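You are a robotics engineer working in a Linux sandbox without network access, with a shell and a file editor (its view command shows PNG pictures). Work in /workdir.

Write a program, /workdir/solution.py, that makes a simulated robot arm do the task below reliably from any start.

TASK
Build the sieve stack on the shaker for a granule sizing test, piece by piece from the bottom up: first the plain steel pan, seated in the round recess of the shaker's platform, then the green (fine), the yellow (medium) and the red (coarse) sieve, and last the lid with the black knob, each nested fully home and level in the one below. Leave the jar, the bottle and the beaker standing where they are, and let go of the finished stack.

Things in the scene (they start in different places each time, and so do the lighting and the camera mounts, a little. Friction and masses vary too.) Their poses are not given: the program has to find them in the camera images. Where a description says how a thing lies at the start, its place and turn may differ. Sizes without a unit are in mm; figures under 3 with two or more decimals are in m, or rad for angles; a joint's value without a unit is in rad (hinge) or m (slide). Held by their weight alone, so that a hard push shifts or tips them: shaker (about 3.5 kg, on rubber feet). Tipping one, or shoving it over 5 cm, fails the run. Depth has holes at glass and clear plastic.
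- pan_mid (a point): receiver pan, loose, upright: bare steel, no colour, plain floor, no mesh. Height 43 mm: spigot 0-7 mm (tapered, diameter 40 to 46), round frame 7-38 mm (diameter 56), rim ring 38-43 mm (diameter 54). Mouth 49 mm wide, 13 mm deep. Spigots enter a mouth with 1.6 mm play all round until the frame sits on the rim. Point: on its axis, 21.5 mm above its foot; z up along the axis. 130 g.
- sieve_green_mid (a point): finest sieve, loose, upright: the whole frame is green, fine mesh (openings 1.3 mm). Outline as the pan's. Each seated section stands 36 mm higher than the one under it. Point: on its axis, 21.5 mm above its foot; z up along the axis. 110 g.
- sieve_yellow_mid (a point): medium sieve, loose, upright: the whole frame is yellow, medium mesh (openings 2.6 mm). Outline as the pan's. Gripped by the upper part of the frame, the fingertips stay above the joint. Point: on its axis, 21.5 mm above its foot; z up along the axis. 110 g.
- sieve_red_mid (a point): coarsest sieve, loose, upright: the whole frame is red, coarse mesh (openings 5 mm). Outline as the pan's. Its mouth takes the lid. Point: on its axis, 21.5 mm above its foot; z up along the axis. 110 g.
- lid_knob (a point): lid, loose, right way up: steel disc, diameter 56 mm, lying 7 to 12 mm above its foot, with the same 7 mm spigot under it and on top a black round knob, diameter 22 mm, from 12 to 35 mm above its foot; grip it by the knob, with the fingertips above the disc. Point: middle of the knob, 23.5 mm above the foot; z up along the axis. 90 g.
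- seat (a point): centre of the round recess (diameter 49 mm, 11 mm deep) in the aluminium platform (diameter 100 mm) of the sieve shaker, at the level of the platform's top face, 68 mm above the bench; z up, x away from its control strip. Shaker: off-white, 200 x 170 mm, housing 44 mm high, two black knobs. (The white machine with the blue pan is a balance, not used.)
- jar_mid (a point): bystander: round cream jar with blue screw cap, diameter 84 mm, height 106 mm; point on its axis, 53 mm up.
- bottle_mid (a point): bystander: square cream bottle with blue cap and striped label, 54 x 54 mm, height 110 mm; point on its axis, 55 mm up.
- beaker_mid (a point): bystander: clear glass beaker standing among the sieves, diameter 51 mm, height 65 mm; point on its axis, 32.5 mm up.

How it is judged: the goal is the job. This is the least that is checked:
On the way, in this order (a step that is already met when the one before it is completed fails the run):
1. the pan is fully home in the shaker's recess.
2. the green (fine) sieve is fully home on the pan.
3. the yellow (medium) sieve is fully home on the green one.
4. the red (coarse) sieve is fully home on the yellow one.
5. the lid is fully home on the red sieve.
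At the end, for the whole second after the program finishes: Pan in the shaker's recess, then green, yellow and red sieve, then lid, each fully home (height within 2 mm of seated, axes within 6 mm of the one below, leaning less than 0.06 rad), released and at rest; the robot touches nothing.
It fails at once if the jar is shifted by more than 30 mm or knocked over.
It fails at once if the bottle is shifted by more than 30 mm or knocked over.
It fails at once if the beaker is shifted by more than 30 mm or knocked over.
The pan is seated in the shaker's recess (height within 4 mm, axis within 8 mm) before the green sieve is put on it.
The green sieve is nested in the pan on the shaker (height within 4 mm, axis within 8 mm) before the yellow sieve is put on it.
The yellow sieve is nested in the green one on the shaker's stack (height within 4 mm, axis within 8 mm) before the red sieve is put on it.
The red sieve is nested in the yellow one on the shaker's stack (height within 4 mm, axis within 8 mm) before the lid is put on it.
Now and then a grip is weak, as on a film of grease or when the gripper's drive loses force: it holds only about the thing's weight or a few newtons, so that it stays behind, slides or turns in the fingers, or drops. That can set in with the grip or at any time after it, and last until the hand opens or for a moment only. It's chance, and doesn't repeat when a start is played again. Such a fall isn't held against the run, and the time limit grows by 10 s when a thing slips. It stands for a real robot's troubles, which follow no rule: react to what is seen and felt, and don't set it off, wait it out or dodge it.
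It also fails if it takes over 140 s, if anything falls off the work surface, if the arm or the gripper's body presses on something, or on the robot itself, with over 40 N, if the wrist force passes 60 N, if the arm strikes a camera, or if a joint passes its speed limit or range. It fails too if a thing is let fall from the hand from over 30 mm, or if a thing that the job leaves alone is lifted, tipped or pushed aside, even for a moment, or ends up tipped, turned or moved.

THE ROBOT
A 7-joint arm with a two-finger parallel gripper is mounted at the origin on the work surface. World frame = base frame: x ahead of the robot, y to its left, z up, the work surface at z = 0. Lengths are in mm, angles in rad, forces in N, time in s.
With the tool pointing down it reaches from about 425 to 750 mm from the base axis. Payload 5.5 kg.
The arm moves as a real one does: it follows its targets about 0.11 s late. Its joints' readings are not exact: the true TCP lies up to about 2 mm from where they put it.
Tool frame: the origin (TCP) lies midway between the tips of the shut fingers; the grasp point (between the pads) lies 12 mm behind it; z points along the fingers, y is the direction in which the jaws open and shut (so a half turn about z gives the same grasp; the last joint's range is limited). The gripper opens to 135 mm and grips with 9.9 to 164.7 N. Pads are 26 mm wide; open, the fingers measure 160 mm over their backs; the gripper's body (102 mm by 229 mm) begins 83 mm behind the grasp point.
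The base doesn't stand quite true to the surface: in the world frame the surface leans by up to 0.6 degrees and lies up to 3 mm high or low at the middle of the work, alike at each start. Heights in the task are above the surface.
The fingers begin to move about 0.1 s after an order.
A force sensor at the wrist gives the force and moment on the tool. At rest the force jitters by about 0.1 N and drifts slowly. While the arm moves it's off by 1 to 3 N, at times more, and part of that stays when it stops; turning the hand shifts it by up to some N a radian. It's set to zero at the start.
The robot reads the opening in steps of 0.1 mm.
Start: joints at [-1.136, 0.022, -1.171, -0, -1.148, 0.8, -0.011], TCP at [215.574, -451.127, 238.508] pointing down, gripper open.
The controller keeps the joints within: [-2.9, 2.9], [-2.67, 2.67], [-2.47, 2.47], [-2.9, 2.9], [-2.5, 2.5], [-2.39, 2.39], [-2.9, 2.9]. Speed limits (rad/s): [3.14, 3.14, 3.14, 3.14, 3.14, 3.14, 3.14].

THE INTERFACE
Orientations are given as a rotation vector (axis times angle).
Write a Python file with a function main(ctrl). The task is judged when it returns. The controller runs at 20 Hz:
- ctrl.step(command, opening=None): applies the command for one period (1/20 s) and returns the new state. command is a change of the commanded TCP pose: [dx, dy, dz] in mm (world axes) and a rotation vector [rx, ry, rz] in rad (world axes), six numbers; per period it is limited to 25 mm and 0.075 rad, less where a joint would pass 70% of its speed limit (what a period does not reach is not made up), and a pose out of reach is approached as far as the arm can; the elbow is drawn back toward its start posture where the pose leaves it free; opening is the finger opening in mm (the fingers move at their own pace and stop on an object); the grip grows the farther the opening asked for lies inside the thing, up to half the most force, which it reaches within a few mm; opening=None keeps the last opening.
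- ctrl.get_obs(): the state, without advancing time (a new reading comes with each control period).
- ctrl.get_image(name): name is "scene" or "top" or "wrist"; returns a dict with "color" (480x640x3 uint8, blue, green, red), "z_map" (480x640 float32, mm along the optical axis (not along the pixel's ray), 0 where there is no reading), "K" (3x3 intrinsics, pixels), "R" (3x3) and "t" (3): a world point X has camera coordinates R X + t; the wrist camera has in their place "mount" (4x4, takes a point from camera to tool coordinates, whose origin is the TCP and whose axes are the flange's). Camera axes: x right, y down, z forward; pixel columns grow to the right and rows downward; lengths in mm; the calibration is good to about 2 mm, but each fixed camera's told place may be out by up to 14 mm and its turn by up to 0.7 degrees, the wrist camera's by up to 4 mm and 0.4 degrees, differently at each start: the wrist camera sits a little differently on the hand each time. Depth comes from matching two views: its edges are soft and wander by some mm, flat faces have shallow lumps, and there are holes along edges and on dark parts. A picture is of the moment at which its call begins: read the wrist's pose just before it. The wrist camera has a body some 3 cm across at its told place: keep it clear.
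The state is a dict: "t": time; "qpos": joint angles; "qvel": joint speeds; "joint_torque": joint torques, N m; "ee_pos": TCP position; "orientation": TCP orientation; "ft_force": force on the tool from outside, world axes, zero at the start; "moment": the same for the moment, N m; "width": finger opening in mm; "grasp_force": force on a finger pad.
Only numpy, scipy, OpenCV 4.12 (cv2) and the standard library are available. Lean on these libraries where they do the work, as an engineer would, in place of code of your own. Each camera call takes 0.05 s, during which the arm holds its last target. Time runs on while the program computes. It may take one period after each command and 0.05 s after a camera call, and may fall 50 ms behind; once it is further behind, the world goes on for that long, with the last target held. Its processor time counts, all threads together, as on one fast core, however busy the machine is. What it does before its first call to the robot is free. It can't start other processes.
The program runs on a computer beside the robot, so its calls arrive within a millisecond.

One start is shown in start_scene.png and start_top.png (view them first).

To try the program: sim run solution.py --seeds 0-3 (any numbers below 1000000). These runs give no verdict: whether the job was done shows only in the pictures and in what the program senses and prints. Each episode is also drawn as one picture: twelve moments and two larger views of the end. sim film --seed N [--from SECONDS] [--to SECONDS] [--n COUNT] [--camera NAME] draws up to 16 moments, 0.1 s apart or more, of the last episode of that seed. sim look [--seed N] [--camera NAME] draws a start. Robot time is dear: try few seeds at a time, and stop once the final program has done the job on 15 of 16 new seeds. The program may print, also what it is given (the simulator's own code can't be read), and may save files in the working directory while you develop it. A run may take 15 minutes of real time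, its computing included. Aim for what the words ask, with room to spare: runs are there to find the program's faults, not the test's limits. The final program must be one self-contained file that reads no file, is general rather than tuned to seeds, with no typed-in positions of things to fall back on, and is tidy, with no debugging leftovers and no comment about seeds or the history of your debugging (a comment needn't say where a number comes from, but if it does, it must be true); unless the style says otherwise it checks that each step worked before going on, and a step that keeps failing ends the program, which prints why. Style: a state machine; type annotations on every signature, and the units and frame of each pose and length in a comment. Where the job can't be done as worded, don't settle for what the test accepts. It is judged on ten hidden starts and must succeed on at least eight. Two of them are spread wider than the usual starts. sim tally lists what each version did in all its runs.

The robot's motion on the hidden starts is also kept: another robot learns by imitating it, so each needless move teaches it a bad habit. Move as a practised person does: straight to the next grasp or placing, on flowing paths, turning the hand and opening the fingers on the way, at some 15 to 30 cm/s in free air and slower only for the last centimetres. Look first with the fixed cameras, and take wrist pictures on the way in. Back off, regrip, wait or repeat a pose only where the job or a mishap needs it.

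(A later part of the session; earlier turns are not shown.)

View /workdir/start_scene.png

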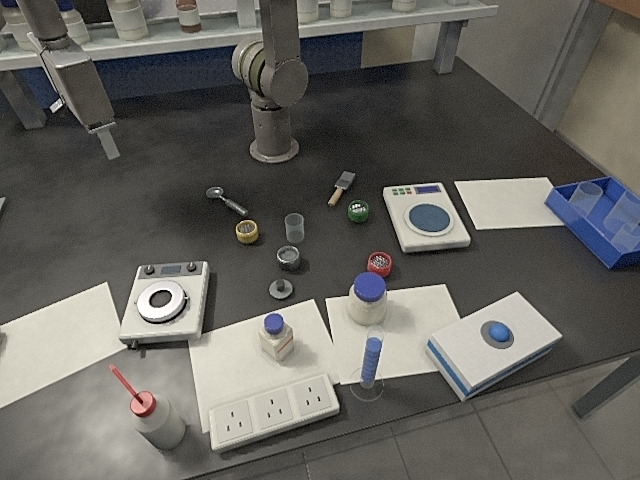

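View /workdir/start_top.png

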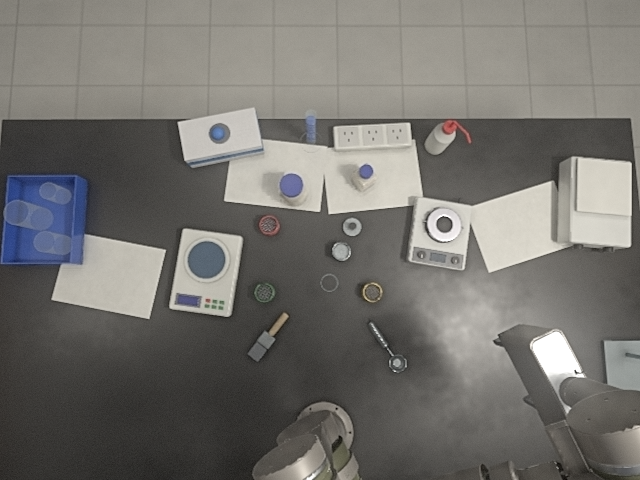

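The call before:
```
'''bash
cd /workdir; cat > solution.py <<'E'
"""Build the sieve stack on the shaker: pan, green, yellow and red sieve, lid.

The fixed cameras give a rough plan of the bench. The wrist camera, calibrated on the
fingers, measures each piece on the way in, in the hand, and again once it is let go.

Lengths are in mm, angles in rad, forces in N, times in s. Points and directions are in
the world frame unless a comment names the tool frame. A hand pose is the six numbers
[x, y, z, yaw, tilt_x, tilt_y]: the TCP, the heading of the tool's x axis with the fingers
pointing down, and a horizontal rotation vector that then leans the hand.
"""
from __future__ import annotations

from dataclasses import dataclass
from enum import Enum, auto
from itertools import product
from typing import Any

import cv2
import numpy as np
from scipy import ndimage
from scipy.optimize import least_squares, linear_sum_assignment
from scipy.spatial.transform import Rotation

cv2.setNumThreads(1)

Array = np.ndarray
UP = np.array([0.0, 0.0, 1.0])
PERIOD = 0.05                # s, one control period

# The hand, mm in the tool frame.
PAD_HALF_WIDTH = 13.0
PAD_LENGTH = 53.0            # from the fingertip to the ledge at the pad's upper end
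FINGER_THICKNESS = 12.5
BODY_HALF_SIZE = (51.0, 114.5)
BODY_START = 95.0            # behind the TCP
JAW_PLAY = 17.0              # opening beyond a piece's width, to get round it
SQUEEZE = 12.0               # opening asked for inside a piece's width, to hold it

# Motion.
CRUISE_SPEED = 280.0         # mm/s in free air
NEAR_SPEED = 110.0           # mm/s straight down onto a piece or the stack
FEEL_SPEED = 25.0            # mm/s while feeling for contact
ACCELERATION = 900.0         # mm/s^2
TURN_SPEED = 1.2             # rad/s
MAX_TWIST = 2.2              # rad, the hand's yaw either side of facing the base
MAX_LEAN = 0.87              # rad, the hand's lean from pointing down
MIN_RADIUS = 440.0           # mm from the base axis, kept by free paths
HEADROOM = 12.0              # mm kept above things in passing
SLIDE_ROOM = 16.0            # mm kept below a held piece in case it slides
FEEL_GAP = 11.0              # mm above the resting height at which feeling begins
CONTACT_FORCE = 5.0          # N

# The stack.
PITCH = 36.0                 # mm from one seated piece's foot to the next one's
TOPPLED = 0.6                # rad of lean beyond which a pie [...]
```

    matches = []
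    for _ in range(count):
        cell = np.unravel_index(misfit.argmin(), GRID_SHAPE)
        matches.append((GRID_XY[cell].copy(), float(misfit[cell])))
        paint(misfit, GRID_XY[cell], 45, np.inf)
    return matches


def glass_evidence(view: View) -> Array:
    """For each cell, the share of a beaker's wall standing there that would fall on depth holes."""
    holes = (view.depth == 0).astype(np.float32)
    levels = np.linspace(8, BEAKER_HEIGHT - 5, 4)
    total = np.zeros(GRID_SHAPE, np.float32)
    to_image = view.intrinsics @ view.rotation.T
    for height in levels:
        corner = np.array([*GRID_ORIGIN, height]) - view.centre
        homography = to_image @ np.column_stack([[0, CELL, 0], [CELL, 0, 0], corner])
        total += cv2.warpPerspective(holes, homography, GRID_SHAPE[::-1],
                                     flags=cv2.INTER_LINEAR | cv2.WARP_INVERSE_MAP)
    wall = np.abs(CELL * np.hypot(*np.mgrid[-10:11, -10:11]) - (BEAKER_RADIUS - 1.5)) < 2
    return cv2.filter2D(total / len(levels), -1, (wall / wall.sum()).astype(np.float32))


class Bench:
    """What stands where, in the world frame."""

    def __init__(self, top: View, scene: View) -> None:
        self.pieces = [Piece("pan", SECTION, None), Piece("green sieve", SECTION, 125),
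                       Piece("yellow sieve", SECTION, 46), Piece("red sieve", SECTION, 358),
                       Piece("lid", LID, None)]
        self.stacked = 0                 # how many of them are home
        self.level = 0.0                 # world height of the bench, mm
        self.cameras = {"top": top, "scene": scene}
        heights = self.merged_plan(top, scene)
        self.find_pieces(top, heights)

        (centre, misfit), = best_matches(heights, [0, 20, 28, 46, 54, 69], [58, 58, 68, 67, 46, 45], 1)
        if misfit > 9:
            raise JobFailed("the shaker's platform is not to be seen")
        self.platform = Placement(np.array([*centre, PLATFORM_FOOT]), UP)

        # What is to be left alone: the plan without the pieces, and the beaker that depth misses.
        self.scenery = np.maximum(heights, 0)
        for piece in self.pieces:
            own = np.linalg.norm(GRID_XY - piece.place.foot[:2], axis=-1) < piece.shape.radius + 9
            self.scenery[own & (self.scenery < piece.shape.height + 8)] = 0
        glass = np.where(IN_REACH, glass_evidence(top) + glass_evidence(scene), 0)
        beaker = GRID_XY[np.unravel_index(glass.argmax(), GRID_SHAPE)]
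        paint(self.scenery, beaker, BEAKER_RADIUS + 4, BEAKER_HEIGHT)

    @staticmethod
    def merged_plan(top: View, scene: View) -> Array:
        """The top camera's plan, filled in from the scene camera's, which is aligned to it."""
        heights, second = plan_from(top), plan_from(scene)
        slack = 15                       # cells
        raised, second_raised = (((plan > 25) & IN_REACH).astype(np.float32) for plan in (heights, second))
        overlap = cv2.matchTemplate(raised, second_raised[slack:-slack, slack:-slack], cv2.TM_CCORR)
        shift = CELL * (np.array(cv2.minMaxLoc(overlap)[3][::-1]) - slack)
        scene.centre[:2] += shift
        return np.where(heights == UNSEEN, moved(second, shift, UNSEEN), heights)

    def find_pieces(self, top: View, heights: Array) -> None:
        """Find the lid and the four sections by their outlines, and tell those apart by colour."""
        sections = best_matches(heights, [0, 22, 27, 33, 39], [38, 39, 24, 2, 2], 4)
        (lid, lid_misfit), = best_matches(heights, [0, 7, 15, 24, 32, 39], [31, 29, 14, 10, 1, 1], 1)
        if sections[-1][1] > 15 or lid_misfit > 7:
            raise JobFailed("not all five pieces are to be seen")
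        self.pieces[-1].place = Placement(np.array([*lid, 0.0]), UP)
        places = [Placement(np.array([*centre, 0.0]), UP) for centre, _ in sections]
        rims = [cv2.remap(top.colour, top.project(np.array([place.circle(r, 40) for r in (22, 25)])),
                          None, cv2.INTER_NEAREST) for place in places]
        match = np.array([[piece.colour_match(rim) for rim in rims] for piece in self.pieces[:4]])
        for index, found in zip(*linear_sum_assignment(match, maximize=True)):
            self.pieces[index].place = places[found]

    def shift(self, change: Array) -> None:
        """Move all that the fixed cameras found by a world vector (mm)."""
        self.scenery = moved(self.scenery, change, 0) + np.float32(change[2])
        self.level += change[2]
        for place in (self.platform, *(piece.place for piece in self.pieces if piece.place)):
            place.foot = place.foot + change
        for camera in self.cameras.values():
            camera.centre = camera.centre + change

    def base(self, index: int) -> tuple[Shape, Placement]:
        """What piece number `index` is to be seated in."""
        return (SECTION, self.pieces[index - 1].place) if index else (PLATFORM, self.platform)

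    def is_home(self, index: int, place: Placement) -> bool:
        """Whether piece number `index` is seated and level at this world placement."""
        offset = place.foot - self.base(index)[1].foot - PITCH * UP
        return abs(offset[2]) < 1.8 and np.linalg.norm(offset[:2]) < 4.5 and place.lean < 0.055

    def heights(self, without: Piece | None = None) -> Array:
        """The plan with the pieces on it, world heights in mm."""
        heights = self.scenery.copy()
        for piece in self.pieces:
            if piece.place is not None and piece is not without:
                paint(heights, piece.place.at(piece.shape.waist),
                      piece.shape.radius + 8 * np.sin(piece.place.lean),
                      piece.place.hull(piece.shape)[:, 2].max())
        return heights

    def newcomers(self, points: Array, colours: Array, piece: Piece) -> list[Array]:
        """Blobs of world points that stand out of the plan and might be the piece, likeliest first."""
        rise = points[:, 2] - widen(self.heights(), 6)[cell_of(points)]
        new = (rise > 7) & (points[:, 2] < self.platform.foot[2] + PITCH * self.stacked + 115)
        points, colours = points[new], colours[new]
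        occupied = np.zeros(GRID_SHAPE, np.uint8)
        occupied[cell_of(points)] = 1
        occupied = cv2.morphologyEx(occupied, cv2.MORPH_CLOSE, np.ones((3, 3)))
        occupied = cv2.morphologyEx(occupied, cv2.MORPH_OPEN, np.ones((3, 3)))
        count, labels, stats, _ = cv2.connectedComponentsWithStats(occupied)
        ranked = []
        for label in range(1, count):
            area = stats[label, cv2.CC_STAT_AREA] * CELL ** 2
            own = labels[cell_of(points)] == label
            if 400 < area < 6000 and own.sum() > 20 and piece.colour_match(colours[own]) > 0.3:
                ranked.append((abs(area - 2400), points[own]))
        return [blob for _, blob in sorted(ranked, key=lambda entry: entry[0])]


# ---------------------------------------------------------------- paths

def intrusion(heights: Array, poses: Array, points: Array) -> Array:
    """For each hand pose, how far (mm) the tool-frame points dip into the plan; negative if clear."""
    world = points @ hand_rotation(poses).as_matrix().transpose(0, 2, 1) + poses[:, None, :3]
    return (heights[cell_of(world)] - world[..., 2]).max(axis=1)


def crowding(heights: Array, poses: Array, opening: float) -> Array:
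    """For each hand pose, a cost (in rad of turning worth avoiding it) of being near other things."""
    points = hand_points(opening)
    cost = np.zeros(len(poses))
    for margin, weight in ((0, 12.0), (5, 6.0), (9, 2.5), (14, 1.0), (20, 0.3)):
        cost += weight * np.clip(intrusion(widen(heights, margin), poses, points) / 15 + 0.5, 0, 1)
    return cost


def bend(start: Array, corner: Array, end: Array) -> Array:
    """Points on the parabola that rounds a corner."""
    share = np.linspace(0, 1, 24)[:, None]
    return (1 - share) ** 2 * start + 2 * share * (1 - share) * corner + share ** 2 * end


def ease(share: Array) -> Array:
    """A smooth step from 0 to 1."""
    share = np.clip(share, 0, 1)
    return share ** 2 * (3 - 2 * share)


def arch(start: Array, goal: Array, heights: Array, points: Array) -> Array:
    """Hand poses along the lowest arch that carries the tool-frame points clear of the plan."""
    span = max(np.linalg.norm(goal[:2] - start[:2]), 1e-3)
    stations = np.linspace(0, span, int(span / 12) + 6)

    def track(distance: Array) -> Array:
        poses = start + np.outer(distance / span, goal - start)
        poses[:, 3:] = start[3:] + np.outer(ease(distance / span), goal[3:] - start[3:])
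        inner = min(MIN_RADIUS, np.hypot(*start[:2]), np.hypot(*goal[:2]))
        bulge = max(inner / np.hypot(*poses[:, :2].T).min() - 1, 0)
        poses[:, :2] *= 1 + bulge * np.sin(np.pi * distance / span)[:, None]
        return poses

    poses = track(stations)
    needed = poses[:, 2] + intrusion(widen(heights, 14), poses, points) + HEADROOM
    if span < 40:
        needed[:] = needed.max()
    leave, arrive = max(start[2], needed[0]), max(goal[2], needed[-1])
    reach = min(span / 2, 100)
    # A hand that is already well clear sets off sideways at once.
    first_lift = 0 if start[2] > needed[0] + 25 else min(span / 2, 25)
    lifts = sorted(product(range(0, 260, 15), repeat=2), key=lambda pair: sum(pair) + max(pair) / 10)
    for first, second in lifts:
        up = np.array([0, leave + first + first_lift])
        down = np.array([span, arrive + second + min(span / 2, 35)])
        along = (down - up) * reach / span
        profile = np.vstack([bend(np.array([0, leave]), up, up + along),
                             bend(down - along, down, np.array([span, arrive]))])
        if (np.interp(stations[1:-1], *profile.T) >= needed[1:-1] - 1e-6).all():
            break
    profile = np.vstack([[0, start[2]], profile, [span, goal[2]]])
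    length = np.r_[0, np.cumsum(np.linalg.norm(np.diff(profile, axis=0), axis=1))]
    even = np.linspace(0, length[-1], int(length[-1] / 2) + 12)
    poses = track(np.interp(even, length, profile[:, 0]))
    poses[:, 2] = np.interp(even, length, profile[:, 1])
    if span < 40:
        # Too short a way to turn on: the turn is spread over all that is high enough for it.
        high = poses[:, 2] >= needed[0] - 1e-6
        if high.sum() > 1:
            share = np.maximum(np.cumsum(high) - 1, 0) / (high.sum() - 1)
            poses[:, 3:] = start[3:] + np.outer(ease(share), goal[3:] - start[3:])
    return poses


def timed(poses: Array, end_speed: float = 0.0) -> Array:
    """The hand pose for each control period along a path, within the speeds and accelerations."""
    moves = np.diff(poses, axis=0)
    # Turning counts as distance, at the rate that makes the cruising speed the turning speed.
    moves[:, 3:] *= CRUISE_SPEED / TURN_SPEED
    steps = np.maximum(np.linalg.norm(moves, axis=1), 1e-6)
    length = np.r_[0, np.cumsum(steps)]
    heading = ndimage.gaussian_filter1d(moves / steps[:, None], 2, axis=0, mode="nearest")
    curvature = np.linalg.norm(np.gradient(heading, axis=0), axis=1) / steps
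    limit = np.minimum(CRUISE_SPEED, np.sqrt(1.5 * ACCELERATION / np.maximum(curvature, 1e-9)))
    limit = np.r_[0, np.maximum(limit, 40)]
    limit = np.where(length[-1] - length < 25, np.minimum(limit, NEAR_SPEED), limit)
    limit[-1] = end_speed
    gain = 2 * ACCELERATION * length
    speed = np.sqrt(np.minimum(np.minimum.accumulate(limit ** 2 - gain) + gain,
                               np.minimum.accumulate((limit ** 2 + gain)[::-1])[::-1] - gain).clip(0))
    time = np.r_[0, np.cumsum(2 * steps / np.maximum(speed[1:] + speed[:-1], 1e-3))]
    ticks = np.linspace(0, time[-1], int(np.ceil(time[-1] / PERIOD)) + 1)[1:]
    return np.column_stack([np.interp(ticks, time, column) for column in poses.T])


def steer(path: Array, change: Array, spare: float) -> Array:
    """The path eased over to end `change` (a hand pose difference) away, `spare` mm before its end."""
    to_go = np.linalg.norm(path[:, :3] - path[-1, :3], axis=1)
    periods = min(max(np.count_nonzero(to_go > spare), 3), len(path))
    return path + np.outer(ease(np.arange(1, len(path) + 1) / periods), change)


# ---------------------------------------------------------------- the arm

class Arm:
    """The robot, commanded in hand poses."""

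    def __init__(self, ctrl: Any) -> None:
        self.ctrl = ctrl
        self.state = ctrl.get_obs()
        self.opening = float(self.state["width"])       # mm, as last asked for
        self.mount = calibrate_mount(ctrl.get_image("wrist"), self.opening)
        heading = self.tool[:, 0]
        self.pose = np.array([*self.tcp, np.arctan2(heading[1], heading[0]) % (2 * np.pi), 0, 0])
        self.last_move = np.zeros(6)                    # change of pose in the last period

    @property
    def tcp(self) -> Array:
        """Measured TCP, mm in the world frame."""
        return np.array(self.state["ee_pos"])

    @property
    def tool(self) -> Array:
        """Measured tool-to-world rotation."""
        return Rotation.from_rotvec(self.state["orientation"]).as_matrix()

    @property
    def force(self) -> Array:
        """Force on the tool, N in world axes."""
        return np.array(self.state["ft_force"])

    def step(self, pose: Array) -> None:
        """Command a hand pose for one period."""
        turn = (hand_rotation(pose) * hand_rotation(self.pose).inv()).as_rotvec()
        self.last_move = pose - self.pose
        self.state = self.ctrl.step([*self.last_move[:3], *turn], self.opening)
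        self.pose = pose.copy()

    def follow(self, path: Array) -> None:
        for pose in path:
            self.step(pose)

    def hold(self, periods: int) -> None:
        for _ in range(periods):
            self.step(self.pose)

    def brake(self) -> None:
        """Come to a stop, from whatever the hand was doing."""
        move = self.last_move
        if move.any():
            self.follow(self.pose + np.outer(np.cumsum([0.6, 0.3, 0.1, 0, 0, 0]), move))

    def look(self) -> WristView:
        self.state = self.ctrl.get_obs()
        return WristView(self.ctrl.get_image("wrist"), self.state, self.mount)

    def would_see(self, points: Array, loaded: bool) -> bool:
        """Whether world points are in the wrist picture, clear of the hand and what it holds."""
        from_camera = (points - self.tcp) @ self.tool - self.mount[:3, 3]
        in_camera = from_camera @ self.mount[:3, :3]
        across, down = (in_camera[:, :2] / in_camera[:, 2:]).T
        # Where the lines of sight cross the plane of the fingertips, mm in the tool frame.
        x, y, _ = (self.mount[:3, 3] - from_camera * self.mount[2, 3] / from_camera[:, 2:]).T
        half = self.state["width"] / 2
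        hidden = (x < PAD_HALF_WIDTH + 2) & (np.abs(y) > half - 2) & (np.abs(y) < half + 17 - 0.9 * (x - 13))
        if loaded:
            hidden |= (x < 36) & (np.abs(y) < 33)
        return bool(((np.abs(across) < 0.64) & (down > -0.46) & (down < 0.26) & ~hidden).all())


# ---------------------------------------------------------------- the job

class State(Enum):
    REACH = auto()           # go to the next piece, measuring it on the way in
    GRIP = auto()
    CARRY = auto()           # bring it to just above the stack
    SEAT = auto()            # lower it until it rests
    RELEASE = auto()         # let go and see that it is home
    SEARCH = auto()          # find a piece that is not where it should be
    SET_DOWN = auto()        # stand the held piece on a free part of the bench
    WITHDRAW = auto()
    DONE = auto()


class Job:
    """The state machine: each state is a method that returns the next state."""

    def __init__(self, ctrl: Any) -> None:
        self.ctrl = ctrl
        self.bench = Bench(fixed_view(ctrl.get_image("top")), fixed_view(ctrl.get_image("scene")))
        self.arm = Arm(ctrl)
        self.aligned = False             # whether the plan has been tied to the wrist camera
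        self.base_known = False          # whether the stack's top is measured and undisturbed since
        self.base_lost = False           # whether the stack's top piece has to be seated again
        self.held = Placement(np.zeros(3), -UP)     # the piece in the hand, tool frame
        self.grip_width = 0.0            # mm, the piece's width between the pads
        self.mishaps = [0] * len(self.bench.pieces)

    def run(self) -> None:
        states = {State.REACH: self.reach, State.GRIP: self.grip, State.CARRY: self.carry,
                  State.SEAT: self.seat, State.RELEASE: self.release, State.SEARCH: self.search,
                  State.SET_DOWN: self.set_down, State.WITHDRAW: self.withdraw}
        state = State.REACH
        while state is not State.DONE:
            state = states[state]()

    # ------------------------------------------------------------ helpers

    @property
    def piece(self) -> Piece:
        """The piece being worked on."""
        return self.bench.pieces[self.bench.stacked]

    def report(self, text: str) -> None:
        print(f"{self.arm.state['t']:5.1f} s  {self.piece.name}: {text}")

    def mishap(self, text: str, then: State) -> State:
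        """Stop and count a failed step; too many of them end the job."""
        self.report(text)
        self.arm.brake()
        self.mishaps[self.bench.stacked] += 1
        if self.mishaps[self.bench.stacked] > MAX_MISHAPS:
            raise JobFailed(f"the {self.piece.name} keeps failing, lastly: {text}")
        return then

    def dropped(self) -> bool:
        return self.arm.state["width"] < self.grip_width - SQUEEZE / 2

    def route(self, goal: Array, loaded: bool = False, end_speed: float = 0.0) -> Array:
        """A timed path from the present hand pose to `goal`."""
        arm = self.arm
        points = hand_points(max(arm.opening, arm.state["width"]))
        if loaded:
            points = np.vstack([points, self.held.hull(self.piece.shape) + SLIDE_ROOM * UP])
        return timed(arch(arm.pose, goal, self.bench.heights(), points), end_speed)

    def grasp_poses(self, yaws: Array, pitches: Array) -> Array:
        """Hand poses that grasp the piece as it lies; `pitches` (rad) apply to a toppled one."""
        shape, place = self.piece.shape, self.piece.place
        if place.lean < TOPPLED:
            tilt = -tilt_towards_up(place.axis) if place.lean > 0.06 else np.zeros(2)
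            return np.array([[*place.at(shape.tip_height), yaw, *tilt] for yaw in yaws])
        poses = np.zeros((len(yaws), 6))
        poses[:, 3] = yaws
        poses[:, 4:] = np.c_[np.sin(yaws), -np.cos(yaws)] * pitches[:, None]
        poses[:, :3] = place.at(shape.waist) + hand_rotation(poses).apply(4 * UP)
        poses[:, 2] = np.maximum(poses[:, 2], self.bench.level + 5 + PAD_HALF_WIDTH * np.abs(np.sin(pitches)))
        return poses

    def choose_grasp(self) -> tuple[Array, float]:
        """The grasp with most room and least turning: its hand pose and its pitch (rad)."""
        shape, place = self.piece.shape, self.piece.place
        toppled = place.lean >= TOPPLED
        self.grip_width = 2 * shape.radius if toppled else shape.grip_width
        neutral = neutral_yaw(place.foot)
        options = self.arm.pose[3] + np.arange(-36, 37) * np.pi / 18
        if place.lean > 0.06:
            options = np.r_[options, np.arctan2(place.axis[1], place.axis[0]) + np.pi * np.arange(-1, 4)]
        options = options[np.abs(options - neutral) < MAX_TWIST]
        yaws, pitches = np.array(list(product(options, np.linspace(-0.8, 0.8, 7) if toppled else [0.0]))).T
        poses = self.grasp_poses(yaws, pitches)
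        in_tool = hand_rotation(poses).inv().apply(place.axis)
        cost = (crowding(self.bench.heights(self.piece), poses, self.grip_width + JAW_PLAY)
                + np.abs(yaws - self.arm.pose[3]) + 0.3 * np.abs(yaws - neutral))
        if toppled:
            # The jaws must lie across the axis, and leaning the hand should then stand it up.
            left_over = np.maximum(np.arccos(-in_tool[:, 2].clip(-1, 1)) - MAX_LEAN - 0.25, 0)
            cost += 60 * np.abs(in_tool[:, 1]) + 10 * left_over + np.abs(pitches) + self.strain(poses)
        elif place.lean > 0.06:
            cost += 20 * np.abs(np.c_[-np.sin(yaws), np.cos(yaws)] @ place.axis[:2])
        return poses[cost.argmin()], float(pitches[cost.argmin()])

    @staticmethod
    def strain(poses: Array) -> Array:
        """For each leaning hand pose, a cost of bringing the wrist too near the base or too far."""
        wrist = poses[:, :3] - hand_rotation(poses).apply(300 * UP)
        return np.maximum(np.abs(np.linalg.norm(wrist[:, :2], axis=1) - 540) - 150, 0) / 25

    def holding_pose(self, foot: Array, yaw: float) -> Array:
        """The hand pose that holds the piece upright, as far as it can, with its foot at a world point."""
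        pose = np.array([0, 0, 0, yaw, 0, 0], float)
        if -self.held.axis[2] < np.cos(0.045):
            pose[4:] = tilt_towards_up(hand_rotation(pose).apply(self.held.axis), MAX_LEAN)
        pose[:3] = foot - hand_rotation(pose).apply(self.held.foot)
        return pose

    def seated_pose(self, yaw: float) -> Array:
        """The hand pose that has the held piece home on the stack."""
        return self.holding_pose(self.bench.base(self.bench.stacked)[1].foot + PITCH * UP, yaw)

    def check_held(self, view: WristView) -> bool:
        """Measure the piece in the hand; False if it cannot go onto the stack as it is held."""
        held = view.find_held(self.piece.shape, self.held)
        if held is None:
            return False
        if np.linalg.norm(held.foot - self.held.foot) > 4:
            self.report("has moved in the fingers")
        self.held = held
        return bool(-held.axis[2] > np.cos(TOPPLED))

    def check_base(self, view: WristView) -> bool:
        """Measure the mouth that the held piece is to go into; False if it is not there and level."""
        index = self.bench.stacked
        shape, guess = self.bench.base(index)
        fit = view.measure(shape, guess)
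        if fit is None or (index > 0 and not self.bench.is_home(index - 1, fit.place)):
            return False
        guess.foot = fit.place.at(shape.height) - shape.height * UP
        self.base_known = True
        return True

    def feel_down(self, rest: Array) -> None:
        """Lower the hand towards the hand pose `rest`, and a little beyond it, until it meets something."""
        arm = self.arm
        rest = rest.copy()
        forces = [arm.force]
        while arm.tcp[2] > rest[2] - 2.5 and arm.pose[2] > rest[2] - 7 and not self.dropped():
            load = arm.force - np.median(forces, axis=0)
            if load[2] > CONTACT_FORCE:
                break
            if arm.tcp[2] > rest[2] + 7:
                forces.append(arm.force)
            # Give way to the spigot's taper; otherwise take out the arm's own sideways error.
            sideways = np.linalg.norm(load[:2])
            if sideways > 3:
                rest[:2] += load[:2] / sideways * min(0.05 * sideways, 0.5)
            pose = arm.pose.copy()
            pose[:2] += np.clip(0.25 * (rest[:2] - arm.tcp[:2]), -0.5, 0.5)
            pose[2] -= PERIOD * FEEL_SPEED * (1.0 if pose[2] > rest[2] + 0.5 else 0.5)
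            arm.step(pose)
        pose = arm.pose.copy()
        pose[2] = arm.tcp[2] - 0.5
        arm.step(pose)

    def let_go(self) -> None:
        arm = self.arm
        arm.opening = self.grip_width + JAW_PLAY
        for _ in range(20):
            arm.hold(1)
            if arm.state["width"] > arm.opening - JAW_PLAY / 3:
                return
        raise JobFailed("the fingers do not open")

    # ------------------------------------------------------------ states

    def reach(self) -> State:
        arm, piece = self.arm, self.piece
        goal, pitch = self.choose_grasp()
        opening = self.grip_width + JAW_PLAY
        arm.opening = max(arm.opening, opening) if self.aligned else opening
        path = self.route(goal)
        start = arm.pose[:3].copy()
        above = piece.place.hull(piece.shape)[:, 2].max() - goal[2] + 6     # fingertips just over it
        rim = piece.place.circle(piece.shape.radius + (3 if self.aligned else 15), piece.shape.height, 12)
        measured = piece.place.lean > 0.06
        while len(path):
            to_go = np.linalg.norm(path[0, :3] - path[-1, :3])
            if np.linalg.norm(arm.tcp - start) > 50 or to_go < above + 40:
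                arm.opening = opening
            last_chance = to_go < above + 25
            if not measured and (last_chance or to_go < (130 if self.aligned else 190)
                                 and arm.would_see(rim, False)):
                fit = arm.look().find_standing(piece.shape, piece.place)
                if fit is not None and fit.place.lean < 0.06 and piece.colour_match(fit.pixels) > 0.3:
                    if not self.aligned:
                        self.bench.shift(fit.place.foot - piece.place.foot)
                    piece.place, self.aligned, measured = fit.place, True, True
                    path = steer(path, self.grasp_poses(goal[3:4], np.array([pitch]))[0] - goal, above + 10)
                elif last_chance:
                    return self.mishap("is not where it was", State.SEARCH)
            arm.step(path[0])
            path = path[1:]
            if arm.force[2] > 25:
                arm.follow(arm.pose + np.outer(np.arange(1, 4), [0, 0, 10, 0, 0, 0]))
                return self.mishap("the hand met something on the way", State.SEARCH)
        return State.GRIP

    def grip(self) -> State:
        arm = self.arm
        arm.opening = self.grip_width - SQUEEZE
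        for _ in range(16):
            before = arm.state["width"]
            arm.hold(1)
            if before < self.grip_width + 4 and abs(arm.state["width"] - before) < 1:
                break
        if abs(arm.state["width"] - self.grip_width) > 4:
            return self.mishap(f"the fingers stopped at {arm.state['width']:.0f} mm", State.SEARCH)
        toppled = self.piece.place.lean >= TOPPLED
        self.held = self.piece.place.into(arm.tcp, arm.tool)
        self.held.foot[1] = 0.0
        self.piece.place = None
        return State.SET_DOWN if toppled else State.CARRY

    def carry(self) -> State:
        arm = self.arm
        shape, base = self.bench.base(self.bench.stacked)
        neutral = neutral_yaw(base.foot)
        yaws = neutral + np.linspace(-1.8, 1.8, 37)
        yaws = np.r_[np.clip(arm.pose[3], yaws[0], yaws[-1]), yaws]
        cost = np.abs(yaws - arm.pose[3])
        if not self.base_known:
            # The camera looks past the held piece to the sides and along the tool's x axis.
            bearing = np.arctan2(*(base.foot - arm.tcp)[1::-1])
            cost += 10 * np.maximum(-np.cos(yaws - bearing) - 0.1, 0)
        yaw = yaws[cost.argmin()]
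        hover = np.array([0, 0, FEEL_GAP, 0, 0, 0])
        path = self.route(self.seated_pose(yaw) + hover, True, FEEL_SPEED)
        mouth = base.circle(32, shape.height, 12)
        checks = [130.0, 42.0]           # mm from the path's end at which the held piece is measured
        while len(path):
            if self.dropped():
                return self.mishap("has slipped out of the fingers", State.SEARCH)
            to_go = np.linalg.norm(path[0, :3] - path[-1, :3])
            sees_base = not self.base_known and to_go < 170 and arm.would_see(mouth, True)
            if sees_base or checks and to_go < checks[0] and path[0, 2] > path[-1, 2] + 15:
                view = arm.look()
                checks = [distance for distance in checks if distance < to_go - 50 * sees_base]
                if not self.check_held(view):
                    return self.mishap("is not held fit for stacking", State.SET_DOWN)
                if sees_base:
                    self.check_base(view)
                if not self.base_known and not checks:
                    return self.inspect_base(yaw)
                path = steer(path, self.seated_pose(yaw) + hover - path[-1], 12)
            arm.step(path[0])
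            path = path[1:]
        return State.SEAT

    def inspect_base(self, yaw: float) -> State:
        """Step back to where the held piece does not hide the stack's top, and measure that."""
        self.mishap("the top of the stack was not seen in passing", State.CARRY)
        pose = self.seated_pose(yaw)
        pose[:3] += [-75 * np.cos(yaw), -75 * np.sin(yaw), 60]
        self.arm.follow(self.route(pose, True))
        if self.check_base(self.arm.look()):
            return State.CARRY
        if self.bench.stacked == 0:
            fit = self.arm.look().find_standing(PLATFORM, self.bench.platform)
            if fit is not None:
                self.bench.platform = fit.place
            return State.CARRY
        self.base_lost = True
        return State.SET_DOWN

    def seat(self) -> State:
        arm = self.arm
        rest = self.seated_pose(arm.pose[3])
        self.feel_down(rest)
        if self.dropped() or abs(arm.tcp[2] - rest[2]) < 1.8:
            return State.RELEASE
        # It came to rest at another height: it has slid in the fingers, or it is not in the mouth.
        fit_to_stack = self.check_held(arm.look())
        height = self.held.out_of(arm.tcp, arm.tool).foot[2]
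        if fit_to_stack and height < self.bench.base(self.bench.stacked)[1].foot[2] + PITCH + 2.5:
            return State.RELEASE
        self.base_known = False
        self.mishap("did not go home", State.CARRY)
        return self.inspect_base(arm.pose[3]) if fit_to_stack else State.SET_DOWN

    def release(self) -> State:
        self.let_go()
        bench, shape = self.bench, self.piece.shape
        expected = Placement(bench.base(bench.stacked)[1].foot + PITCH * UP, UP)
        for _ in range(2):
            fit = self.arm.look().measure(shape, expected)
            if fit is not None and bench.is_home(bench.stacked, fit.place):
                return self.advance(fit.place)
            self.arm.hold(3)
        return self.mishap("is not home after letting go", State.SEARCH)

    def advance(self, place: Placement) -> State:
        """Book the piece as home at this world placement, and go on to the next."""
        height = self.piece.shape.height
        self.piece.place = Placement(place.at(height) - height * UP, UP)
        self.report("home")
        self.base_known = True
        self.bench.stacked += 1
        return State.REACH if self.bench.stacked < len(self.bench.pieces) else State.WITHDRAW

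    def search(self) -> State:
        arm, bench, piece = self.arm, self.bench, self.piece
        piece.place = None
        arm.opening = max(arm.opening, self.grip_width + JAW_PLAY)
        arm.hold(4)
        for attempt in range(6):
            place, hint = self.sight_with_wrist()
            if place is not None:
                if bench.is_home(bench.stacked, place):
                    return self.advance(place)
                piece.place = place
                self.base_known &= np.linalg.norm((place.foot - bench.platform.foot)[:2]) > 250
                self.report(f"found at {np.round(place.foot)} mm, leaning {place.lean:.2f} rad")
                return State.REACH
            if hint is None:
                hint = self.sight_with_fixed_cameras()
            self.base_known = False
            yaw = arm.pose[3]
            if hint is None:
                # Nothing shows it: get the arm out of the way, with a wide view for the wrist.
                bearing = np.arctan2(arm.pose[1], arm.pose[0])
                bearing -= np.sign(bearing) * 0.4 * min(attempt, 1)
                goal = np.array([560 * np.cos(bearing), 560 * np.sin(bearing), 300])
            else:
                goal = hint + [-45 * np.cos(yaw), -45 * np.sin(yaw), 85]
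                goal[:2] *= np.clip(np.hypot(*goal[:2]), 420, 740) / np.hypot(*goal[:2])
            pose = np.array([*goal, np.clip(yaw, *(neutral_yaw(goal) + np.array([-2, 2]))), 0, 0])
            pose[2] += max(intrusion(widen(bench.heights(), 14), pose[None], hand_points(arm.opening))[0] + 70, 0)
            arm.follow(self.route(pose))
            arm.hold(2)
        raise JobFailed(f"the {piece.name} is nowhere to be seen")

    def sight_with_wrist(self) -> tuple[Placement | None, Array | None]:
        """The lost piece's world placement once it lies still, or else a world point worth a closer look."""
        arm, piece = self.arm, self.piece
        last, hint = None, None
        for _ in range(8):
            view = arm.look()
            blobs = self.bench.newcomers(*view.things(max_step=8), piece)
            if not blobs:
                return None, None
            hint = np.median(blobs[0], axis=0)
            fit = None
            if last is not None:
                fit = view.measure(piece.shape, last, last.hull(piece.shape)[:, 2].min() + 4)
            for blob in blobs:
                fit = fit or view.find_fallen(piece.shape, blob)
            if fit is None or fit.area < 1500:
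                break
            if last is not None and np.linalg.norm(fit.place.foot - last.foot) < 2:
                return fit.place, hint
            last = fit.place
            arm.hold(2)
        return None, hint

    def sight_with_fixed_cameras(self) -> Array | None:
        """A world point where the lost piece seems to lie."""
        arm = self.arm
        for name, camera in self.bench.cameras.items():
            image = self.ctrl.get_image(name)
            camera.colour, camera.depth = image["color"], image["z_map"]
            points, colours = camera.cloud(1, max_step=25)
            x, y, z = ((points - arm.tcp) @ arm.tool).T
            keep = (np.abs(x) > 120) | (np.abs(y) > 135) | (z > 15)
            keep &= IN_REACH[cell_of(points)]
            blobs = self.bench.newcomers(points[keep], colours[keep], self.piece)
            if blobs:
                return np.median(blobs[0], axis=0)
        return None

    def set_down(self) -> State:
        arm, bench, shape = self.arm, self.bench, self.piece.shape
        if self.dropped():
            return State.SEARCH
        heights = bench.heights()
        free = ndimage.distance_transform_edt(heights < bench.level + 9) * CELL
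        free[(GRID_RADIUS < 450) | (GRID_RADIUS > 690) | (GRID_XY[..., 0] < 300)] = 0
        merit = np.minimum(free, 85) - 0.08 * np.linalg.norm(GRID_XY - arm.tcp[:2], axis=-1)
        poses = []
        for _ in range(12):
            spot = GRID_XY[np.unravel_index(merit.argmax(), GRID_SHAPE)]
            merit[np.linalg.norm(GRID_XY - spot, axis=-1) < 45] = -np.inf
            for yaw in neutral_yaw(spot) + np.linspace(-2, 2, 11):
                poses.append(self.holding_pose(np.array([*spot, 0.0]), yaw))
        poses = np.array(poses)
        opening = self.grip_width + JAW_PLAY
        lowest = np.vstack([self.held.hull(shape), hand_points(opening)])
        poses[:, 2] += intrusion(np.full(GRID_SHAPE, bench.level), poses, lowest)
        cost = (crowding(heights, poses + [0, 0, 12, 0, 0, 0], opening) + self.strain(poses)
                + 0.5 * np.abs(poses[:, 3] - arm.pose[3])
                + np.maximum(70 - free[cell_of(poses)], 0) / 5
                + np.linalg.norm(poses[:, :2] - arm.tcp[:2], axis=1) / 300)
        rest = poses[cost.argmin()]
        for pose in self.route(rest + [0, 0, 2 * FEEL_GAP, 0, 0, 0], True, FEEL_SPEED):
            if self.dropped():
                return self.mishap("has slipped out of the fingers", State.SEARCH)
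            arm.step(pose)
        self.feel_down(rest)
        self.let_go()
        self.report("set down on the bench")
        self.piece.place = self.held.out_of(arm.tcp, arm.tool)
        middle = self.piece.place.at(shape.waist)
        yaw = arm.pose[3]
        arm.follow(self.route(np.array([*(middle + [-30 * np.cos(yaw), -30 * np.sin(yaw), 85]), yaw, 0, 0])))
        if self.base_lost:
            self.base_lost = False
            bench.stacked -= 1
        return self.mishap("is to be picked up afresh", State.SEARCH)

    def withdraw(self) -> State:
        arm = self.arm
        arm.follow(timed(arm.pose + np.outer(np.linspace(0, 70, 36), [0, 0, 1, 0, 0, 0])))
        arm.hold(2)
        lid = self.bench.pieces[-1]
        fit = arm.look().measure(lid.shape, lid.place)
        if fit is not None and self.bench.is_home(self.bench.stacked - 1, fit.place):
            return State.DONE
        self.bench.stacked -= 1
        return self.mishap("is not home after withdrawing", State.SEARCH)


def main(ctrl: Any) -> None:
    try:
        Job(ctrl).run()
        print("The sieve stack is built.")
    except JobFailed as failure:
        print(f"Stopped: {failure}.")
E
cat > t1.py <<'E'
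import os;os.environ['OPENBLAS_NUM_THREADS']='1'
import pickle,time,numpy as np,cv2,solution as S
from solution import *
np.set_printoptions(precision=2,suppress=True,linewidth=200)
ims=[]
for s in range(8):
    d=pickle.load(open(f'data/s{s}.pkl','rb'));t=time.process_time()
    top,sc=fixed_view(d['top']),fixed_view(d['scene']);b=Bench(top,sc);t1=time.process_time()
    m=calibrate_mount(d['wrist'],d['obs']['width']);t2=time.process_time()
    g1,g2=glass_evidence(top),glass_evidence(sc);g=np.where(IN_REACH,g1+g2,0);k=np.unravel_index(g.argmax(),g.shape);g[np.linalg.norm(GRID_XY-GRID_XY[k],axis=-1)<60]=0
    print(s,[p.place.foot[:2] for p in b.pieces],b.platform.foot,'glass',GRID_XY[k],g1[k].round(2),g2[k].round(2),g.max().round(2),(d['wrist']['mount']-m)[:3,3],round(t1-t,3),round(t2-t1,3))
    print(np.array([[p.colour_match(cv2.remap(top.colour, top.project(np.array([q.place.circle(r, 40) for r in (22, 25)])),None,0)) for q in b.pieces[:4]] for p in b.pieces[:4]]).ravel())
    ims.append(cv2.applyColorMap(np.clip((b.heights()+20)*2,0,255).astype(np.uint8),cv2.COLORMAP_TURBO)[::-1,::-1])
cv2.imwrite('m.png',np.vstack([np.hstack(ims[i:i+2]) for i in range(0,8,2)]))
log,pics=pickle.load(open('data/ex1.pkl','rb'))
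d=pickle.load(open('data/s1.pkl','rb'));b=Bench(fixed_view(d['top']),fixed_view(d['scene']))
m=calibrate_mount(pics[0],135.2)
snap=S.snap_to_edges;last=[0]
def sn(v,s,p):
    q=snap(v,s,p);last[0]=q.foot-p.foot;return q
S.snap_to_edges=sn
for p in b.pieces+[Piece('plat',PLATFORM,None,Placement(b.platform.foot+[4,-20,0],UP))]:
  for i,im in enumerate(pics):
    v=WristView(im,im['obs'],m);t=time.process_time()
    f=v.measure(p.shape,p.place) if p.name=='plat' else v.find_standing(p.shape,p.place)
    if f:print(p.name,i,f.place.at(p.shape.height),f.place.axis*57.3,round(f.area),round(f.support,2),last[0],round(p.colour_match(f.pixels),2),round(time.process_time()-t,3))
for i in range(10,17):
    v=WristView(pics[i],pics[i]['obs'],m);t=time.process_time();h=v.find_held(SECTION,Placement(np.array([0,0,10.]),-UP));print(i,h.foot,h.at(43),h.axis*57.3,last[0],round(time.process_time()-t,3))
E
python3 t1.py
```

View /workdir/m.png

```text
0 [array([552.,  39.]), array([426., 126.]), array([675., 123.]), array([ 645., -126.]), array([582., 171.])] [459. 453.  25.] glass [ 486. -144.] 0.73 0.91 0.61 [-0.37  2.23 -3.04] 0.827 0.077
[1. 1. 0. 0. 0. 0. 0. 0. 0. 0. 1. 0. 0. 0. 0. 1.]
1 [array([564., -66.]), array([684.,   3.]), array([498., 183.]), array([ 603., -189.]), array([504.,  39.])] [ 390. -285.   25.] glass [429. -93.] 0.74 0.89 0.73 [ 0.64 -1.73 -2.79] 0.812 0.062
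[1.   0.92 0.   0.   0.   0.08 0.   0.   0.   0.   1.   0.   0.   0.   0.   1.  ]
2 [array([570., -27.]), array([633.,  45.]), array([552., 111.]), array([438., -81.]), array([411., 204.])] [408. 402.  25.] glass [ 570. -138.] 0.76 0.88 0.62 [-1.36  1.39 -1.  ] 0.72 0.054
[1.   0.92 0.   0.   0.   0.08 0.   0.   0.   0.   1.   0.   0.   0.   0.   1.  ]
3 [array([ 510., -228.]), array([ 630., -123.]), array([486., 177.]), array([606., 168.]), array([519.,  78.])] [ 468. -459.   25.] glass [600. -33.] 0.79 0.89 0.67 [ 2.25  1.09 -4.24] 0.69 0.059
[1.   0.83 0.   0.   0.   0.17 0.   0.   0.   0.   1.   0.   0.   0.   0.   1.  ]
4 [array([ 495., -144.]), array([591., 105.]), array([447., 153.]), array([519.,  54.]), array([ 612., -105.])] [654. 282.  25.] glass [ 402. -135.] 0.67 0.88 0.72 [2.07 1.19 1.54] 0.701 0.067
[1.   0.92 0.   0.   0.   0.08 0.   0.   0.   0.   1.   0.   0.   0.   0.   1.  ]
5 [array([654.,  21.]), array([ 639., -189.]), array([453., 141.]), array([ 405., -150.]), array([630., 108.])] [ 471. -321.   25.] glass [456. -12.] 0.65 0.86 0.65 [4.5  2.08 0.65] 0.701 0.055
[1.   0.67 0.   0.   0.   0.25 0.   0.   0.   0.   1.   0.   0.   0.   0.   1.  ]
6 [array([669., 102.]), array([444.,  75.]), array([ 651., -144.]), array([579., 222.]), array([537., -57.])] [414. 393.  25.] glass [453. -12.] 0.58 0.86 0.67 [ 1.79  1.9  -5.  ] 0.7 0.056
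[1. 1. 0. 0. 0. 0. 0. 0. 0. 0. 1. 0. 0. 0. 0. 1.]
7 [array([531., -27.]), array([ 657., -207.]), array([438., 177.]), array([408., -90.]), array([519., 114.])] [ 459. -258.   25.] glass [606. 120.] 0.81 0.85 0.68 [ 1.26 -0.07 -2.  ] 0.711 0.082
[1.   0.92 0.   0.   0.   0.08 0.   0.   0.   0.   1.   0.   0.   0.   0.   1.  ]
pan 1 [568.1  -84.57  44.55] [-0.59  0.2  57.3 ] 2712 0.88 [-0.6   0.3  -0.01] 1.0 0.014
pan 2 [569.51 -85.14  44.77] [-0.43 -0.16 57.3 ] 2487 0.9 [-1.2   0.9  -0.01] 1.0 0.014
pan 3 [570.27 -85.58  44.86] [-0.29  0.05 57.3 ] 2800 0.9 [0.3 0.9 0. ] 1.0 0.012
pan 4 [569.9  -83.6   44.97] [ 0.52  0.12 57.3 ] 1542 0.91 [-0.9   0.6   0.01] 1.0 0.02
pan 6 [568.15 -85.42  44.31] [-0.26  0.12 57.3 ] 2786 0.91 [-0.3  0.  -0. ] 1.0 0.013
pan 7 [568.65 -84.92  44.34] [-0.36  0.05 57.3 ] 2608 0.94 [-0.6  0.  -0. ] 1.0 0.012
pan 8 [569.32 -84.89  44.59] [-0.51  0.41 57.3 ] 2653 0.93 [-0.3  0.3 -0. ] 1.0 0.012
pan 9 [569.29 -84.6   44.32] [ 0.15  0.09 57.3 ] 2749 0.96 [-0.3  0.6 -0. ] 1.0 0.014
pan 10 [567.82 -85.8   44.45] [ 0.34  0.05 57.3 ] 2736 0.96 [-0.3  0.6  0. ] 1.0 0.012
green sieve 1 [690.44 -14.8   44.1 ] [-1.72 -0.52 57.27] 2025 0.85 [-2.09 -0.62 -0.07] 0.54 0.016
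green sieve 2 [694.5  -14.67  44.82] [ 0.07  0.45 57.3 ] 1799 0.91 [-0.6  0.3 -0. ] 0.79 0.014
green sieve 3 [695.16 -15.6   44.65] [-0.19  0.57 57.3 ] 2655 0.94 [-0.3  0.3 -0. ] 0.47 0.014
green sieve 7 [693.56 -15.02  44.11] [-0.69  0.16 57.3 ] 2609 0.93 [-0.6   0.   -0.01] 0.76 0.016
green sieve 8 [694.45 -15.08  44.24] [-0.25 -0.05 57.3 ] 2795 0.93 [-0.3 -0.  -0. ] 0.91 0.015
green sieve 11 [693.96 -14.85  44.16] [ 0.42 -0.   57.3 ] 2972 0.93 [-0.6  0.6  0. ] 0.51 0.014
yellow sieve 4 [507.65 163.22  44.8 ] [ 0.93  0.18 57.29] 2977 0.92 [-0.6  -0.    0.01] 1.0 0.012
yellow sieve 5 [509.02 163.92  45.15] [ 0.35  0.16 57.3 ] 2700 0.94 [-0.3  0.6  0. ] 1.0 0.015
red sieve 1 [ 613.69 -205.37   45.25] [ 0.58  0.52 57.29] 2457 0.86 [-1.2   0.29  0.01] 1.0 0.015
red sieve 2 [ 615.59 -206.19   45.39] [-0.65  0.96 57.29] 2731 0.86 [ 0.01  0.6  -0.01] 1.0 0.015
red sieve 3 [ 618.26 -208.4    45.91] [ 0.92  3.23 57.2 ] 1388 0.88 [ 1.92 -1.99  0.08] 1.0 0.023
red sieve 6 [ 614.04 -205.93   44.96] [ 0.72  0.43 57.29] 2660 0.93 [-0.61  0.9   0.  ] 1.0 0.015
red sieve 7 [ 616.34 -205.37   44.99] [-1.06  0.79 57.28] 1329 0.9 [1.52 1.78 0.  ] 1.0 0.016
red sieve 14 [ 613.19 -205.44   45.06] [-1.84  0.96 57.26] 1507 0.88 [ 0.29 -0.3   0.01] 1.0 0.014
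red sieve 15 [ 612.   -204.92   44.82] [ 0.95  0.83 57.29] 1789 0.86 [-1.2  -0.32  0.02] 1.0 0.016
lid 1 [511.45  18.96  36.73] [ 0.22 -0.04 57.3 ] 2152 0.85 [-0.9 -0.9  0. ] 1.0 0.012
lid 2 [513.37  19.01  36.76] [-0.18  0.47 57.3 ] 2231 0.87 [ 0.3 -0.3  0. ] 1.0 0.011
lid 4 [513.6   20.69  36.94] [-0.37  0.74 57.29] 2153 0.91 [-0.6  -0.29 -0.  ] 1.0 0.013
lid 5 [515.26  21.27  37.39] [ 0.03  0.65 57.3 ] 2099 0.9 [-0.91  0.89 -0.01] 1.0 0.014
lid 7 [512.36  19.15  36.55] [ 0.14  0.43 57.3 ] 1894 0.91 [-0.89 -1.21  0.01] 1.0 0.012
lid 8 [513.02  19.5   36.79] [ 0.17  0.51 57.3 ] 2230 0.9 [-0.   0.3 -0. ] 1.0 0.012
lid 9 [512.87  19.7   36.51] [ 0.12 -0.32 57.3 ] 1636 0.94 [-0.  -0.3 -0. ] 1.0 0.014
lid 10 [512.85  19.92  36.53] [ 0.47  0.27 57.3 ] 1668 0.95 [ 0.3 -0.3 -0. ] 1.0 0.017
lid 11 [512.95  19.14  36.7 ] [ 0.18  0.14 57.3 ] 2241 0.87 [ 0.3 -0.3 -0. ] 1.0 0.013
lid 12 [511.58  19.17  36.57] [ 0.24 -0.02 57.3 ] 2049 0.87 [-0.6 -0.9  0. ] 1.0 0.014
lid 13 [511.59  20.84  36.22] [ 0.06  0.92 57.29] 1711 0.91 [ 0.3  0.  -0. ] 1.0 0.013
plat 0 [ 394.5  -302.66   70.85] [ 0.3   0.25 57.3 ] 9662 0.77 [-0.01  1.8  -0.01] 1.0 0.015
plat 1 [ 398.34 -304.31   71.52] [ 0.31  0.29 57.3 ] 11979 0.81 [ 0.3   0.9  -0.01] 1.0 0.016
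plat 11 [ 400.43 -297.76   73.76] [ 2.08  1.3  57.25] 1114 0.97 [-1.85  2.06  0.02] 1.0 0.017
plat 12 [ 398.31 -304.25   71.71] [ 0.07  0.54 57.3 ] 9380 0.82 [ 0.9   0.31 -0.  ] 1.0 0.016
plat 13 [ 396.42 -303.33   71.39] [ 0.25  0.42 57.3 ] 9308 0.77 [ 2.09  1.22 -0.02] 1.0 0.016
plat 14 [ 393.63 -302.84   71.55] [-0.2   0.42 57.3 ] 7215 0.73 [ 2.11  1.48 -0.  ] 1.0 0.015
plat 15 [ 395.28 -302.54   71.17] [ 0.07  0.28 57.3 ] 5899 0.73 [ 2.1  -0.89  0.  ] 1.0 0.014
plat 16 [ 394.84 -301.72   70.99] [ 0.2   0.33 57.3 ] 5268 0.71 [ 2.09  0.91 -0.01] 1.0 0.016
10 [-0.25  0.72 21.31] [  0.19   0.77 -21.69] [  0.59   0.07 -57.3 ] [0.9  0.29 0.  ] 0.012
11 [ 1.01  0.21 21.17] [  0.96   0.28 -21.83] [ -0.06   0.09 -57.3 ] [-0.3  0.6  0. ] 0.013
12 [ 0.74  0.01 21.23] [  0.66   0.44 -21.76] [ -0.11   0.56 -57.3 ] [-0.   0.6 -0. ] 0.013
13 [ 0.81 -0.15 21.26] [  0.93  -0.07 -21.74] [  0.15   0.09 -57.3 ] [-0.6  0.3 -0. ] 0.015
14 [ 1.01  0.09 21.23] [  0.93   0.1  -21.77] [ -0.1    0.02 -57.3 ] [-0.6  0.3  0. ] 0.012
15 [ 1.06 -0.18 21.2 ] [  0.77   0.24 -21.8 ] [ -0.38   0.56 -57.3 ] [-0.3  0.6  0. ] 0.011
16 [ 1.09 -0.01 21.25] [  0.95   0.29 -21.75] [ -0.19   0.4  -57.3 ] [-0.3  0.6 -0. ] 0.016
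```

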